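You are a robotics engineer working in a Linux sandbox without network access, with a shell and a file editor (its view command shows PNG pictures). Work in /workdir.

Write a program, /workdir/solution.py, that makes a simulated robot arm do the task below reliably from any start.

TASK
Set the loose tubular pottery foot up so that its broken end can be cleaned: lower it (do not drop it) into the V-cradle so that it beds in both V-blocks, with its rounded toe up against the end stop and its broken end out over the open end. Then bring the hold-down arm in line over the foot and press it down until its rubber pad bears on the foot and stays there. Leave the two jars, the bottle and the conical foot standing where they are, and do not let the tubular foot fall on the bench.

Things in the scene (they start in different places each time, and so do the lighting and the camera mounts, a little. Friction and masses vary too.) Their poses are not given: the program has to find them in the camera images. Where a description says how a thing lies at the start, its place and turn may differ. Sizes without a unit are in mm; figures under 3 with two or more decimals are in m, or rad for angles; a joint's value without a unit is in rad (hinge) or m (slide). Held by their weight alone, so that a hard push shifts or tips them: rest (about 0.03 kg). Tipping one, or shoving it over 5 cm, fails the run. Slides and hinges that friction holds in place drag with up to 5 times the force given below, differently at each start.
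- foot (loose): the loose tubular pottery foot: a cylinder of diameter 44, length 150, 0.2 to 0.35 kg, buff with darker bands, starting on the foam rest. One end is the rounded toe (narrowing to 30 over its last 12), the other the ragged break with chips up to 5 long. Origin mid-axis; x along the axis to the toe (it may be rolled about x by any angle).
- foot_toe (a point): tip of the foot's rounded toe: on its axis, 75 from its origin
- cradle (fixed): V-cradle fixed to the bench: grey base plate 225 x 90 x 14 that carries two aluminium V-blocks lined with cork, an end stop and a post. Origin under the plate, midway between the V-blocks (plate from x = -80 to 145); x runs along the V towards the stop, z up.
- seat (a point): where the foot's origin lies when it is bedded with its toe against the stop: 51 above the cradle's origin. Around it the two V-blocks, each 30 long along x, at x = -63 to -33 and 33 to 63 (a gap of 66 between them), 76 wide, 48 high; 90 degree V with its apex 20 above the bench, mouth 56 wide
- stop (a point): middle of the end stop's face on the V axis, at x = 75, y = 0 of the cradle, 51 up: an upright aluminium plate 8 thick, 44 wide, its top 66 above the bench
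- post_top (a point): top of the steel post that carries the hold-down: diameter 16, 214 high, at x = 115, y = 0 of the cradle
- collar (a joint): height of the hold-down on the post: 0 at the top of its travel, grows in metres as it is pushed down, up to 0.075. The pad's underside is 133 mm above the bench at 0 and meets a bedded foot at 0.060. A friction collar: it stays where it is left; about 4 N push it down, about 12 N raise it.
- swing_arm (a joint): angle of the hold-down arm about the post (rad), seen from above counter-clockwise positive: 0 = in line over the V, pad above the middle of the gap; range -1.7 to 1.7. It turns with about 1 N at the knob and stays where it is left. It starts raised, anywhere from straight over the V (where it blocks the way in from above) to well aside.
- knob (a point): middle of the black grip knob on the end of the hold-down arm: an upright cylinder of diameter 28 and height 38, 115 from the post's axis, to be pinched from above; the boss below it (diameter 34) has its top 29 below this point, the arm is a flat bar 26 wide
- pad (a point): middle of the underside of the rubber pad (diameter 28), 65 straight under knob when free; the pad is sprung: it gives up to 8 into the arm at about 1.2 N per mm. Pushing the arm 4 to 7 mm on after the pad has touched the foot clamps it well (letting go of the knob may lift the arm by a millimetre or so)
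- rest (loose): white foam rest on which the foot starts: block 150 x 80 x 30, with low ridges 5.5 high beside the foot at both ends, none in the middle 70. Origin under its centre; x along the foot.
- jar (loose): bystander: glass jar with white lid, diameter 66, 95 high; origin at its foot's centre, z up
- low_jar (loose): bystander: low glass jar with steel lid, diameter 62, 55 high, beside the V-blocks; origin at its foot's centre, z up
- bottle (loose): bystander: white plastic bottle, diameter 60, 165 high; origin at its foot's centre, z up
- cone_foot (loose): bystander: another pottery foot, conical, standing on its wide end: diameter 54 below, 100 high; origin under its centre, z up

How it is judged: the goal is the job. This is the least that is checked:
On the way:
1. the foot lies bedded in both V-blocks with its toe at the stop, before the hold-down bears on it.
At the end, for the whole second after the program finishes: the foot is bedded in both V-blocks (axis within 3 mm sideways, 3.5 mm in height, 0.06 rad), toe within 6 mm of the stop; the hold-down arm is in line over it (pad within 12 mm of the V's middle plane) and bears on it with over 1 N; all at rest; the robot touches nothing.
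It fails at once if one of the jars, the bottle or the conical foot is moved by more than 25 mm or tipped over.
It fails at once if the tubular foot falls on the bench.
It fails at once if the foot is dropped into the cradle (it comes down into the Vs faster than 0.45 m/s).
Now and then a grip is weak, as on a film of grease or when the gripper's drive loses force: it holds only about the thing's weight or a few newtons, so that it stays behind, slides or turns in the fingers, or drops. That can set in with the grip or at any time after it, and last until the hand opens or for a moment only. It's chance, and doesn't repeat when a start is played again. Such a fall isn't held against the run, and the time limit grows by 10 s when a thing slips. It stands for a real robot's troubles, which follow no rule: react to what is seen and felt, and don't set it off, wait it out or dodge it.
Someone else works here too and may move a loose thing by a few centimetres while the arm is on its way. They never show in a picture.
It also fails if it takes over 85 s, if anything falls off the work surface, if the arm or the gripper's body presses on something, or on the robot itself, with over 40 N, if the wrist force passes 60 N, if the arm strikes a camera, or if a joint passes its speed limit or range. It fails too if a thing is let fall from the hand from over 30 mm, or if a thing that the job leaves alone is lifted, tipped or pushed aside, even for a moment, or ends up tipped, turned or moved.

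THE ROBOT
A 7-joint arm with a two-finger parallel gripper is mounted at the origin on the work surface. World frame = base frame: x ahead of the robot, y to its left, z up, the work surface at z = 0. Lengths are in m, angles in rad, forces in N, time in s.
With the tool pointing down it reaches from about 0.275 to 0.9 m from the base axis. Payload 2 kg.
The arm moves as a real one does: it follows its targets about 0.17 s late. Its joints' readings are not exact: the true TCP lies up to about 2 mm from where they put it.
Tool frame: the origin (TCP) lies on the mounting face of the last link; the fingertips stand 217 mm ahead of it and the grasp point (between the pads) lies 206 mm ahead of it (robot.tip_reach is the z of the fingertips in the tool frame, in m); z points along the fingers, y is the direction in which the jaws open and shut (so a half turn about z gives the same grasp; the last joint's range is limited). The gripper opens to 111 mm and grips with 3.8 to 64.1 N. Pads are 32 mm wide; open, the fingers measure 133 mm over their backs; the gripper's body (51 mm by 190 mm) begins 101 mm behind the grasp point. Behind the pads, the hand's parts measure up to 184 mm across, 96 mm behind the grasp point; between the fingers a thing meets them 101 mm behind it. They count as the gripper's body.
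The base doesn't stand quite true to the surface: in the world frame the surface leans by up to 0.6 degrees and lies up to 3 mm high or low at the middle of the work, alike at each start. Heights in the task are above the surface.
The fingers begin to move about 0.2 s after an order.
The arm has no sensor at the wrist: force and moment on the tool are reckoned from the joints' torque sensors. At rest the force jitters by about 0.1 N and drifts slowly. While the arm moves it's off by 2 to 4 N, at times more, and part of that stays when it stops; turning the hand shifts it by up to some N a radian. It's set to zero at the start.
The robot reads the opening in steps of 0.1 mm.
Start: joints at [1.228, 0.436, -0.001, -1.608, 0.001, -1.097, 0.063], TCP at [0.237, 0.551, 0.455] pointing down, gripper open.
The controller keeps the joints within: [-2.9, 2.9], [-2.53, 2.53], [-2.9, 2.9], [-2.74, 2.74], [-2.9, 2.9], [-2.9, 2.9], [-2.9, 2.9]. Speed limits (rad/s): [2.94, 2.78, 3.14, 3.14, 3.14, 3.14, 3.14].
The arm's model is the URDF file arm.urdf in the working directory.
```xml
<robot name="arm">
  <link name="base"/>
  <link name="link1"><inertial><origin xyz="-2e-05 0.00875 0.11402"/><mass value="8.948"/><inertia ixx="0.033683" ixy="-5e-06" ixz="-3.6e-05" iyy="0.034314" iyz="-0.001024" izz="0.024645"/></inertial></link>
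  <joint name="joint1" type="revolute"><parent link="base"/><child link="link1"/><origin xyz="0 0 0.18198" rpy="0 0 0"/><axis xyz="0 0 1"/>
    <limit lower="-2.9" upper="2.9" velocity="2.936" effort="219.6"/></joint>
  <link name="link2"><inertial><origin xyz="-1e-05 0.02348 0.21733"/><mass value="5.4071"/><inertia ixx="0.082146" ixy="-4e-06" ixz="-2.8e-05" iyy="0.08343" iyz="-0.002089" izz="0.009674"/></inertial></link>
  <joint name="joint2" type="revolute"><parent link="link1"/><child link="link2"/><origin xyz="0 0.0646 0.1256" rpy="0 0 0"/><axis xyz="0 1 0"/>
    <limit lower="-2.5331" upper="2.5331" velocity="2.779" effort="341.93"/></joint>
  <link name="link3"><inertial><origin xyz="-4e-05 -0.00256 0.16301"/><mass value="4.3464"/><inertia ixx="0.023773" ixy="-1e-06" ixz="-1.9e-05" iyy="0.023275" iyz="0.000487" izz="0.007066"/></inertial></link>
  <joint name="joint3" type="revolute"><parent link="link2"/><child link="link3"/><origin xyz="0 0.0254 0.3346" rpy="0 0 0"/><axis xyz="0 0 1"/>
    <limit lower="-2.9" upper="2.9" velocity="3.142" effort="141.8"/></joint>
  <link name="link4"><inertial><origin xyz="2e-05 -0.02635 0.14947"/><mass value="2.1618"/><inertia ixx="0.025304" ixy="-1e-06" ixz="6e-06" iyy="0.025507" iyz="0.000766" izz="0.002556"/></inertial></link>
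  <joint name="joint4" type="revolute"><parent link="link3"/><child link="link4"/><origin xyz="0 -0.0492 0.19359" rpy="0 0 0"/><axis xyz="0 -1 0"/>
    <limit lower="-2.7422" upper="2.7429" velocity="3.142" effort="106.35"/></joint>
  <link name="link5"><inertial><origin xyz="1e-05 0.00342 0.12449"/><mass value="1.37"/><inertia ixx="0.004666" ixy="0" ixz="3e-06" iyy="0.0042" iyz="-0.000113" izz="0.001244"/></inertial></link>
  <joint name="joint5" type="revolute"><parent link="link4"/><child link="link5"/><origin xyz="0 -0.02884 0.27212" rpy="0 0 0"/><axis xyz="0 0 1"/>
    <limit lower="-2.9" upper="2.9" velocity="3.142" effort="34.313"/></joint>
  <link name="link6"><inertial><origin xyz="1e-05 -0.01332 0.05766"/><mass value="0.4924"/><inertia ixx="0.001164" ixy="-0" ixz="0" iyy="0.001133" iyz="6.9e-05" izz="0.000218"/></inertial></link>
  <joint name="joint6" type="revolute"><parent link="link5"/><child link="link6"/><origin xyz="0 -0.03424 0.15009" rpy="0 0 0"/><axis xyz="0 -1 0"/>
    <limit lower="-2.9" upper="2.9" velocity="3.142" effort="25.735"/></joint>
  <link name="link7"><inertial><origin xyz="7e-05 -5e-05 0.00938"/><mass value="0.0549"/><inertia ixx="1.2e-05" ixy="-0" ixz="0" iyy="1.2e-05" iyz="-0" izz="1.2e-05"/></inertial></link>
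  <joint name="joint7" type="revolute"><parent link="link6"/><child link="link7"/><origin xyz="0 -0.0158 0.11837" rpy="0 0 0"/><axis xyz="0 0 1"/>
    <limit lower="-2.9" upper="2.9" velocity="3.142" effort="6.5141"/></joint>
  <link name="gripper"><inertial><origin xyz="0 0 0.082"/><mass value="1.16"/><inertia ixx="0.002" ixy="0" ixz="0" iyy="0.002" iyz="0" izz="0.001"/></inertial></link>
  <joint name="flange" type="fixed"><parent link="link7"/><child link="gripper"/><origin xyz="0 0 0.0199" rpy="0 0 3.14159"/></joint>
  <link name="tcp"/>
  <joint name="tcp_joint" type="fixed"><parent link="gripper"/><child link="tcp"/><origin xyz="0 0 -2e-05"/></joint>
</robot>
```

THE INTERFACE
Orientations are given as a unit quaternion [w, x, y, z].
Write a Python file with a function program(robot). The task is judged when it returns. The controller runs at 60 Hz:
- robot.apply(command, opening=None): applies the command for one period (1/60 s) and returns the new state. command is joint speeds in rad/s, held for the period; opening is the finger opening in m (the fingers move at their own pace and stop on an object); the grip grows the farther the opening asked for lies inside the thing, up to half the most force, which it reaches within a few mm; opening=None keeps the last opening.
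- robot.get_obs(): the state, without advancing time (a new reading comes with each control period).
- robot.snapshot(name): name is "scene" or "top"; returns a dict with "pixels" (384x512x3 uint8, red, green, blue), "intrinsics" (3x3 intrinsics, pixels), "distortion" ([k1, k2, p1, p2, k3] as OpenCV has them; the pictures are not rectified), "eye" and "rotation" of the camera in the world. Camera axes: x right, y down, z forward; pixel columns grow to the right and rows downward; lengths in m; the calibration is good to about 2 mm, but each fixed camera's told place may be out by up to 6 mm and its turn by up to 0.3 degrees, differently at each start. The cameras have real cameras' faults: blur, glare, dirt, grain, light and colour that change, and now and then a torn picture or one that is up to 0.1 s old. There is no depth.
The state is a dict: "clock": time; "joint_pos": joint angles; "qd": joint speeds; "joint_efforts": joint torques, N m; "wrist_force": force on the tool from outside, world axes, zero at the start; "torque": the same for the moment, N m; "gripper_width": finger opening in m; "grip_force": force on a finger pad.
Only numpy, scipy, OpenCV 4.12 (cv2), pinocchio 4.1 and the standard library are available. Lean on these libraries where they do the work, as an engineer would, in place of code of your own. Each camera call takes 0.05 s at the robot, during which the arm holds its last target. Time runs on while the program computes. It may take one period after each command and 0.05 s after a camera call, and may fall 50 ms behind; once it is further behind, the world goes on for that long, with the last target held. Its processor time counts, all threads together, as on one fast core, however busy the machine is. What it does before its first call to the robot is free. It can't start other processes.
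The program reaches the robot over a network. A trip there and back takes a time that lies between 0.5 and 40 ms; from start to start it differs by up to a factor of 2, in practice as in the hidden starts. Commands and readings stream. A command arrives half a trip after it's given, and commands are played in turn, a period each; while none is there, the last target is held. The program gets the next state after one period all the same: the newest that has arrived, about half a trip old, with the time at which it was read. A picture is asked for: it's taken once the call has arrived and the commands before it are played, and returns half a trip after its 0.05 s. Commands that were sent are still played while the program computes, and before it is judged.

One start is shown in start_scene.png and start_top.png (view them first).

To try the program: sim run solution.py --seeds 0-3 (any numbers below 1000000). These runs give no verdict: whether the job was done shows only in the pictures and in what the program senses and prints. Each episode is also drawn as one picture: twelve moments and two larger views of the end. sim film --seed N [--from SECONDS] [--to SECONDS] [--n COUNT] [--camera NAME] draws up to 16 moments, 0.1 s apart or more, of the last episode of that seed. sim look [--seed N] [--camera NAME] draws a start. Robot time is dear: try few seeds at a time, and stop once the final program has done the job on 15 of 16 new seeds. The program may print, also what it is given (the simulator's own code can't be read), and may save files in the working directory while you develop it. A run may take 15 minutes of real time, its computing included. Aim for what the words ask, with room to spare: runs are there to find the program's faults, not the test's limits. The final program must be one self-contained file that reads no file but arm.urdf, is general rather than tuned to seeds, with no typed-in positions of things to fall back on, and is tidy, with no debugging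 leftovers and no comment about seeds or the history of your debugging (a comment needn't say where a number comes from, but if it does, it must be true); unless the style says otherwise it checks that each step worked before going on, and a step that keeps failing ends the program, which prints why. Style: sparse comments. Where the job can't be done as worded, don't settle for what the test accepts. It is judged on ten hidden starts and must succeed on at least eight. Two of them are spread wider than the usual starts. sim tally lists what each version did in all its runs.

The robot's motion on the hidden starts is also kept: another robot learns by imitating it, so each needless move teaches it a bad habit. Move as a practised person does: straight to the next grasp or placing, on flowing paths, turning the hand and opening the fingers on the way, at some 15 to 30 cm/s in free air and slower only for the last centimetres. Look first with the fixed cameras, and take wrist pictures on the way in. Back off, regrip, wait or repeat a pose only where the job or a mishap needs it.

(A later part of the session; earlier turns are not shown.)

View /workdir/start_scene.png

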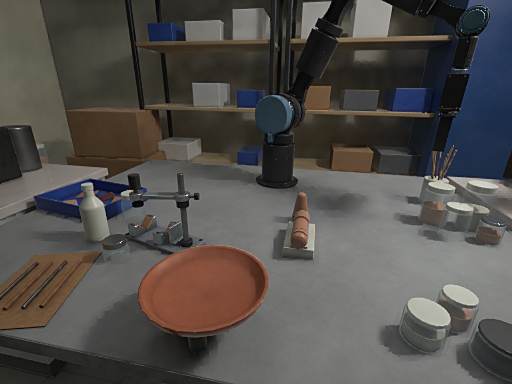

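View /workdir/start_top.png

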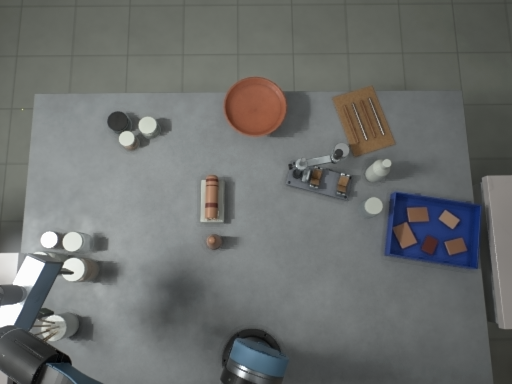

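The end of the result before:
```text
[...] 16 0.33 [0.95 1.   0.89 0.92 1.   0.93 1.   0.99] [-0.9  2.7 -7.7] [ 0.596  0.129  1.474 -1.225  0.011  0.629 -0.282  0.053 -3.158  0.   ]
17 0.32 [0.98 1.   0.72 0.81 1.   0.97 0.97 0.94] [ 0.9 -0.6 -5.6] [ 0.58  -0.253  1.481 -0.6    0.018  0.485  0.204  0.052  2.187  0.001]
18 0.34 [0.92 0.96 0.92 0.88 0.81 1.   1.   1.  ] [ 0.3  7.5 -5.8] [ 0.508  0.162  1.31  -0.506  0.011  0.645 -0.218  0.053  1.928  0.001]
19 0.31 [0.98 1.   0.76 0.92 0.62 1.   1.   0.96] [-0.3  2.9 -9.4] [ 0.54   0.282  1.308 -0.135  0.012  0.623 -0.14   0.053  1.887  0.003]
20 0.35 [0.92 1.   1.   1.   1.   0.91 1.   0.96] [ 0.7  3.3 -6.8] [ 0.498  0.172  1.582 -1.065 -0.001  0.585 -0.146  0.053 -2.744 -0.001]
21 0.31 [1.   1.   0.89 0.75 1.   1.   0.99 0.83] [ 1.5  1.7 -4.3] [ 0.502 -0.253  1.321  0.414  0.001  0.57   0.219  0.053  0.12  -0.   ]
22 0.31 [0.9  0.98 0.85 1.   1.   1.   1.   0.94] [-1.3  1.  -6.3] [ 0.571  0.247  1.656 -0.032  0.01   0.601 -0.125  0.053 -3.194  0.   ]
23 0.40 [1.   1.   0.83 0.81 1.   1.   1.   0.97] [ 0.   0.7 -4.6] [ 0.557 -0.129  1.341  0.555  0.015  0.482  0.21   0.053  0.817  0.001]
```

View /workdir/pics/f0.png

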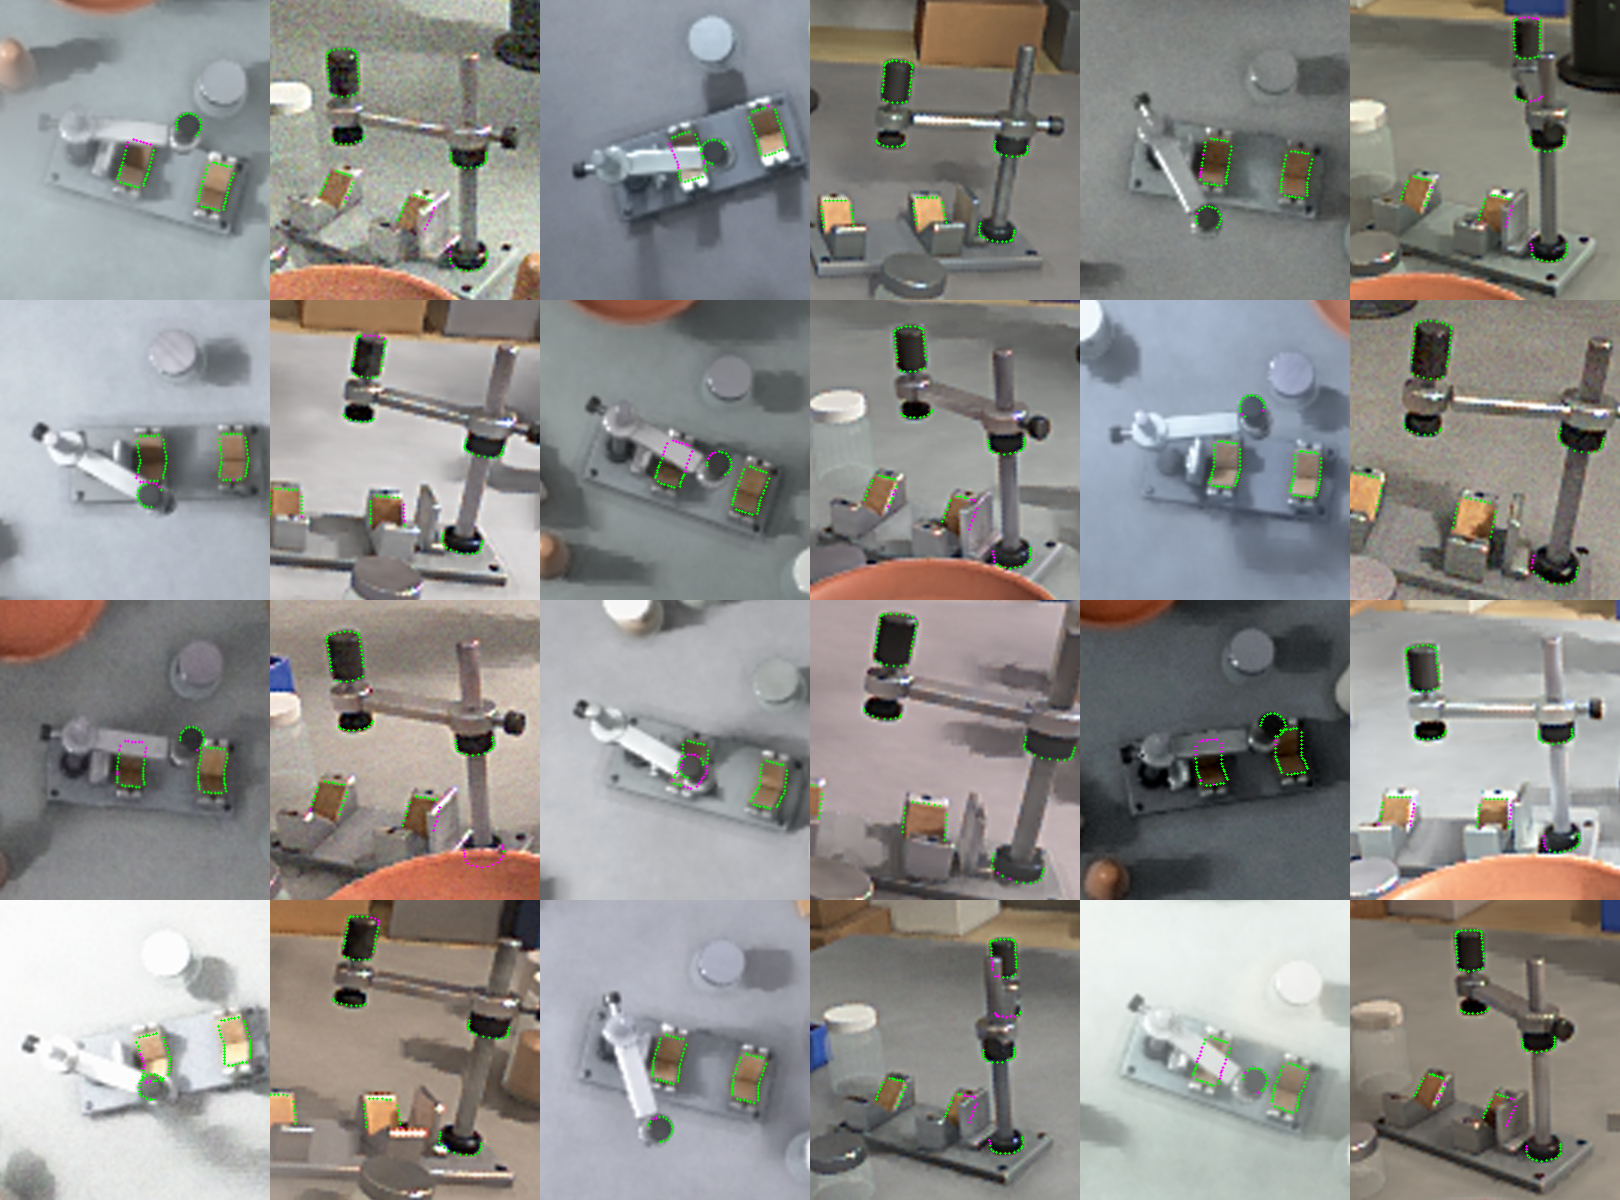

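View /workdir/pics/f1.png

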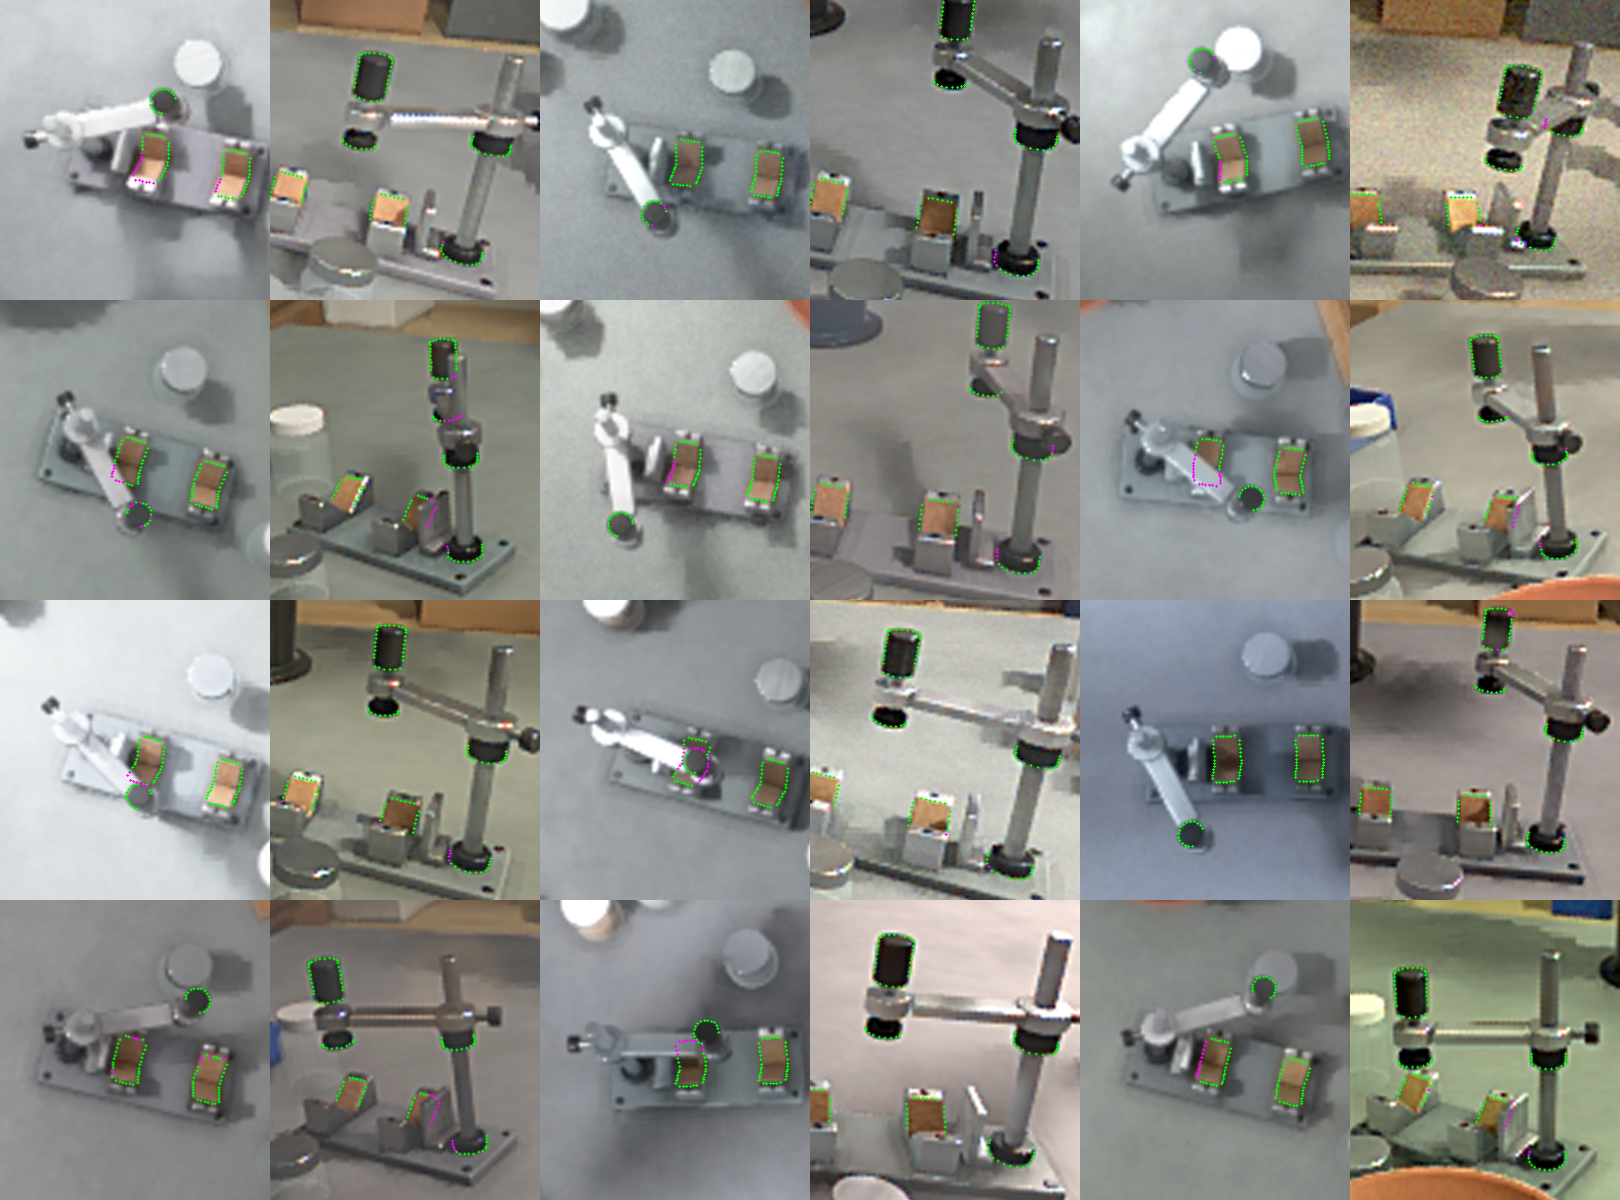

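```bash
cd /workdir; cat > dev/b_motion.py <<'E'


# ---------------------------------------------------------------- motion
# A hand pose is x, y, z of the grasp point, then yaw, pitch, roll. All angles zero: fingers down, jaws along y.

GRASP_AHEAD, TIP_AHEAD = 0.206, 0.011
POINT_DOWN = np.diag([1.0, -1, -1])
JOINT_LIMIT = np.array([2.9, 2.53, 2.9, 2.74, 2.9, 2.9, 2.9]) - 0.03
JOINT_SPEED = 0.75 * np.array([2.94, 2.78, 3.14, 3.14, 3.14, 3.14, 3.14])
METRIC = np.array([1, 1, 1, 0.15, 0.15, 0.15])  # metres of path that a radian counts for
FAST, ACCELERATION = 0.28, 0.8


class Arm:
    def __init__(self, robot):
        self.robot, self.obs = robot, robot.get_obs()
        self.model = pin.buildModelFromUrdf("arm.urdf")
        self.data, self.tcp = self.model.createData(), self.model.getFrameId("tcp")
        self.q = np.array(self.obs["joint_pos"])
        self.pose = np.zeros(6)
        self.pose = self.measured()
        self.opening = self.obs["gripper_width"]

    def hand(self, q):
        pin.framesForwardKinematics(self.model, self.data, q)
        tool = self.data.oMf[self.tcp]
        return tool.rotation @ POINT_DOWN, tool.translation + GRASP_AHEAD * tool.rotation[:, 2]

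    def measured(self):
        R, p = self.hand(np.asarray(self.obs["joint_pos"]))
        roll, pitch, yaw = pin.rpy.matrixToRpy(R)
        return np.r_[p, self.pose[3] + wrap(yaw - self.pose[3]), pitch, roll]

    def last_joint(self, point, yaw):
        """Roughly where the last joint stands with the hand at this point and yaw."""
        bearing = np.arctan2(point[1], point[0]) - np.arctan2(self.pose[1], self.pose[0])
        return self.q[6] + bearing - (yaw - self.pose[3])

    def step(self, pose):
        q, goal = self.q.copy(), turn(*pose[3:])
        for i in range(2):
            R, p = self.hand(q)
            J = pin.computeFrameJacobian(self.model, self.data, q, self.tcp, pin.LOCAL_WORLD_ALIGNED)
            J[:3] += pin.skew(GRASP_AHEAD * R[:, 2]) @ J[3:]
            error = np.r_[pose[:3] - p, pin.log3(goal @ R.T)]
            upright = -0.02 * q * [0, 0, 1, 0, 1, 0, 0] * (i == 0)
            q += upright + J.T @ np.linalg.solve(J @ J.T + 1e-5 * np.eye(6), error - J @ upright)
        speed = (np.clip(q, -JOINT_LIMIT, JOINT_LIMIT) - self.q) / DT
        speed /= max(1, np.max(np.abs(speed) / JOINT_SPEED))
        self.q += speed * DT
        self.pose = np.array(pose)
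        self.obs = self.robot.apply(speed, opening=self.opening)

    def hold(self, seconds):
        for _ in range(round(seconds / DT)):
            self.step(self.pose)


def smooth_path(points, blend):
    """The line through the poses, finely sampled, with its corners rounded."""
    points = np.array(points)
    along = np.r_[0, np.cumsum(np.linalg.norm(np.diff(points, axis=0) * METRIC, axis=1) + 1e-9)]
    at = np.linspace(0, along[-1], int(along[-1] / 0.001) + 3)
    path = np.column_stack([np.interp(at, along, c) for c in points.T])
    pad = len(path) - 1
    path = np.pad(path, ((pad, pad), (0, 0)), "reflect", reflect_type="odd")
    return gaussian_filter1d(path, min(blend / at[1], pad / 4), axis=0)[pad:-pad]


def timed(path, speed=FAST, end_speed=0.0):
    """One pose per control period along the path, slower in its bends."""
    steps = np.diff(path, axis=0) * METRIC
    ds = np.linalg.norm(steps, axis=1) + 1e-9
    bend = np.linalg.norm(np.diff(steps / ds[:, None], axis=0), axis=1) / ds[1:]
    v = np.r_[0, np.minimum(speed, np.sqrt(ACCELERATION / (bend + 1e-6))), end_speed]
    for i in range(len(ds)):
        v[i + 1] = min(v[i + 1], np.sqrt(v[i] ** 2 + 2 * ACCELERATION * ds[i]))
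    for i in reversed(range(len(ds))):
        v[i] = min(v[i], np.sqrt(v[i + 1] ** 2 + 2 * ACCELERATION * ds[i]))
    t = np.r_[0, np.cumsum(2 * ds / (v[:-1] + v[1:]))]
    ticks = np.linspace(0, t[-1], int(t[-1] / DT) + 2)[1:]
    return np.column_stack([np.interp(ticks, t, c) for c in path.T])
E
cat > dev/c_exp.py <<'E'


def program(robot):
    arm = Arm(robot)
    def look(n=1, names=CAMERA):
        shots = [[robot.snapshot(c) for c in names] for _ in range(n)]
        return [View(c, k) for c, k in zip(names, zip(*shots))]
    views = look(3)
    s, sup = survey(views)
    note('s', s)
    def go(*pts, speed=FAST, blend=0.02):
        for p in timed(smooth_path([arm.pose, *pts], blend), speed): arm.step(p)
    def up(p, z): return np.r_[p[:2], z, p[3:]]
    def yaw_for(point, yaw):
        c = [arm.pose[3] + wrap(yaw - arm.pose[3]) + k * np.pi for k in (-1, 0, 1)]
        return min(c, key=lambda y: abs(arm.last_joint(point, y)))
    def knob(swing, yaw0):
        t = s.copy(); t[SWING] = swing
        return np.r_[to_world(t, 'arm', [-ARM_LEN, 0, KNOB_Z]), yaw0 + swing, 0, 0]
    def creep(d, dist, v, thr):
        p0 = arm.pose.copy(); F = []
        for i in range(int(dist / v / DT)):
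            arm.step(p0 + np.r_[d, 0, 0, 0] * v * DT * (i + 1)); F.append(-arm.obs['wrist_force'] @ d)
            if i > 20 and np.mean(F[-2:]) - np.median(F[10:20]) > thr: break
        note('creep end'); arm.hold(.4)
    aside = 1.25 * (1 if s[SWING] > 0 else -1)
    k = knob(s[SWING], 0); y0 = yaw_for(k, s[CRADLE][2] + s[SWING]) - s[SWING]; k = knob(s[SWING], y0)
    arm.opening = 0.06
    note('to knob'); go(up(arm.pose, .26), up(k, .26), k); arm.hold(.3); look()
    note('pinch'); arm.opening = 0.0275; arm.hold(.8)
    note('swing'); go(*[knob(a, y0) for a in np.linspace(s[SWING], aside, 20)], blend=.003, speed=.2); arm.hold(.4); s[SWING] = aside
    note('open'); arm.opening = 0.08; arm.hold(.5)
    R, p = frame(s, 'foot'); f = np.r_[p, yaw_for(p, s[FOOT][3]), 0, 0]
    note('to foot'); go(up(arm.pose, .27), up(f, .27), up(f, .115)); note('hover'); v = look(); arm.hold(.3)
    P = np.r_[s[FOOT][:4]] + grid(around(.05, .005), around(.05, .005), [0], around(.3, .1))
    s[FOOT][:4] = P[np.argmax(foot_score(s, v[1], P))]
    s, sup = fit(s, v[1:], ['foot'], FOOT, (4, 3, 2, 2)); print('moved', frame(s, 'foot')[1] - p, sup)
    R, p = frame(s, 'foot'); f = np.r_[p, yaw_for(p, s[FOOT][3]), 0, 0]
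    note('down'); go(up(f, .1), f, speed=.15); arm.hold(.3)
    note('grip'); arm.opening = 0.03; arm.hold(1.0); look()
    Rc, pc = frame(s, 'cradle')
    seat = np.r_[pc + Rc @ [-.010, 0, SEAT_Z + .009], f[3] + wrap(s[CRADLE][2] - s[FOOT][3]), 0, 0]
    note('carry'); go(up(f, .28), up(seat, .28), up(seat, .11)); note('hover2'); look(); arm.hold(.5); look()
    note('lower'); go(seat, speed=.1); arm.hold(.3)
    note('slide'); creep(Rc[:, 0], .018, .012, 6); print('stop', to_body(s, 'cradle', arm.measured()[:3]))
    go(arm.measured() - np.r_[Rc[:, 0], 0, 0, 0] * .0015); arm.hold(.3)
    note('bed'); creep(-UP, .016, .012, 8); print('bed', to_body(s, 'cradle', arm.measured()[:3])); look()
    note('release'); arm.opening = 0.065; arm.hold(.7)
    k = knob(aside, 0); y0 = yaw_for(k, s[CRADLE][2] + aside / 2) - aside / 2; k = knob(aside, y0)
    note('to knob'); go(up(arm.pose, .26)); look(); go(up(k, .26), k); arm.hold(.3)
    note('pinch'); arm.opening = 0.02; arm.hold(.8)
    note('swing'); go(*[knob(a, y0) for a in np.linspace(aside, 0, 20)], blend=.003, speed=.2); arm.hold(.4); look()
    note('press'); z0 = arm.pose[2]; go(up(arm.pose, z0 - (0.06 - s[COLLAR]) + .015), speed=.06)
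    note('press2'); creep(-UP, .028, .012, 20); print('press', to_body(s, 'cradle', arm.measured()[:3])); look()
    note('open'); arm.opening = 0.06; arm.hold(.6); go(up(arm.pose, .26)); arm.hold(.3); look()
E
cat > dev/z_log.py <<'E'


import pickle as _pickle
_L = {'obs': [], 'cmd': [], 'shots': [], 'notes': []}
def note(k, v=None):
    _L['notes'].append((len(_L['obs']), k, None if v is None else np.array(v)))
class _Rec:
    def __init__(self, r): self.r = r; self.tip_reach = r.tip_reach
    def get_obs(self): return self.r.get_obs()
    def apply(self, c, opening=None):
        o = self.r.apply(c, opening=opening); _L['obs'].append(o); _L['cmd'].append((np.array(c), opening)); return o
    def snapshot(self, n):
        k = self.r.snapshot(n); _L['shots'].append((len(_L['obs']), n, k)); return k
_program = program
def program(robot):
    _L['obs0'] = robot.get_obs()
    try: _program(_Rec(robot))
    finally:
        name = 'data/log_%d.pkl' % int(abs(_L['shots'][0][2]['eye'][0]) * 1e8)
        _pickle.dump(_L, open(name, 'wb')); print(name)
E
cat > dev/go.sh <<'E'
#!/bin/bash
# usage: go.sh program seeds
cd /workdir; sim run $1 --seeds $2 > /tmp/o.txt; cat /tmp/o.txt
python3 - <<'P'
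import re,os
for b in re.split(r'(?m)^(?=seed \d+:)',open('/tmp/o.txt').read()):
    m=re.search(r'seed (\d+):.*?(data/log_\d+.pkl)',b,re.S)
    if m: os.rename(m[2],'data/r%s.pkl'%m[1])
P
E
chmod +x dev/go.sh; cat dev/a_vision.py dev/b_motion.py dev/c_exp.py dev/z_log.py > exp.py; time dev/go.sh exp.py 0-1
```

```text
seed 0: ran (33.82 s, 0.47 s of it while the program computed)
  peaks (forces smoothed over 0.04 s; joint_speed as a share of its limit): {'wrist_N': 53.77, 'joint_speed': 0.41}
  printed:
    moved [ 0.00027135 -0.00021629 -0.00014761] {('foot', 'scene'): np.float64(0.8472222222222222)}
    stop [-0.00113387 -0.00071801  0.06084051]
    bed [-0.0026576  -0.00123764  0.05499519]
    press [ 0.0007271  -0.00085098  0.13510413]
    data/log_26606430.pkl
seed 1: ran (33.84 s, 0.47 s of it while the program computed)
  peaks (forces smoothed over 0.04 s; joint_speed as a share of its limit): {'wrist_N': 49.26, 'joint_speed': 0.46}
  printed:
    moved [2.39116281e-04 2.53442589e-04 5.73137873e-05] {('foot', 'scene'): np.float64(1.0)}
    stop [-0.00039037 -0.00060718  0.06066131]
    bed [-0.00222503 -0.00094501  0.05141586]
    press [-0.00243675 -0.00193877  0.13271552]
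    data/log_24848854.pkl
seed 0 drawn, picture: /workdir/pics/film_26_0.png
seed 1 drawn, picture: /workdir/pics/film_26_1.png
2 run

real	0m33.030s
user	0m0.055s
sys	0m0.013s
```

View /workdir/pics/film_26_0.png

```bash
cd /workdir; cat > dev/plot.py <<'E'
import pickle,sys,numpy as np,cv2,pinocchio as pin
m=pin.buildModelFromUrdf('/workdir/arm.urdf'); D=m.createData(); fid=m.getFrameId('tcp')
def fk(q):
    pin.framesForwardKinematics(m,D,np.asarray(q)); T=D.oMf[fid]; return T.translation+.206*T.rotation[:,2]
def load(s):
    L=pickle.load(open('/workdir/data/r%s.pkl'%s,'rb'))
    for k in L['obs'][0]: L[k]=np.array([o[k] for o in L['obs']])
    L['qc']=L['obs0']['joint_pos']+np.cumsum([c[0] for c in L['cmd']],0)/60
    L['p']=np.array([fk(q) for q in L['joint_pos']]); L['pc']=np.array([fk(q) for q in L['qc']])
    return L
def plot(L,rows,t0=0,t1=1e9,W=1800,H=230):
    t=L['clock']; k=(t>=t0)&(t<=t1); t0,t1=t[k][0],t[k][-1]; out=[]
    X=lambda t:50+(t-t0)/(t1-t0)*(W-60)
    for name,y in rows:
        y=y.reshape(len(t),-1)[k]; im=np.full((H,W,3),255,np.uint8); lo,hi=y.min(),y.max()+1e-9
        Y=lambda v:H-12-(v-lo)/(hi-lo)*(H-30)
        st=10**np.floor(np.log10((hi-lo)/2.5)); st*=2 if (hi-lo)/st>10 else 1
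        for v in np.arange(np.ceil(lo/st)*st,hi,st): cv2.line(im,(50,int(Y(v))),(W,int(Y(v))),(225,)*3); cv2.putText(im,'%g'%round(v,4),(0,int(Y(v))+4),0,.4,(0,0,0))
        for v in np.arange(np.ceil(t0),t1,1): cv2.putText(im,'%g'%v,(int(X(v)),H-1),0,.35,(0,0,0))
        for i,n,_ in L['notes']:
            x=int(X(t[min(i,len(t)-1)])); cv2.line(im,(x,0),(x,H),(200,200,150)); cv2.putText(im,n,(x,10+(i%2)*10),0,.38,(120,0,120))
        for c,col in zip(y.T,[(0,0,255),(0,160,0),(255,0,0),(0,0,0)]): cv2.polylines(im,[np.int32(np.c_[X(t[k]),Y(c)])],False,col,1,cv2.LINE_AA)
        cv2.putText(im,name,(55,40),0,.55,(0,0,0),2); out.append(im)
    return np.vstack(out)
if __name__=='__main__':
    L=load(sys.argv[1]); a=[float(x) for x in sys.argv[2:]]
    v=np.linalg.norm(np.gradient(L['p'],axis=0),axis=1)/np.maximum(np.gradient(L['clock']),1/60)
    cv2.imwrite('/workdir/pics/p.png',plot(L,[('F',L['wrist_force']),('T',L['torque']),('cmd-meas mm',(L['pc']-L['p'])*1e3),('z mm',np.c_[L['p'][:,2],L['pc'][:,2]]*1e3),('width,grip',np.c_[L['gripper_width']*1e3,L['grip_force']]),('speed',v)],*a))
E
python3 dev/plot.py 0
```

View /workdir/pics/p.png

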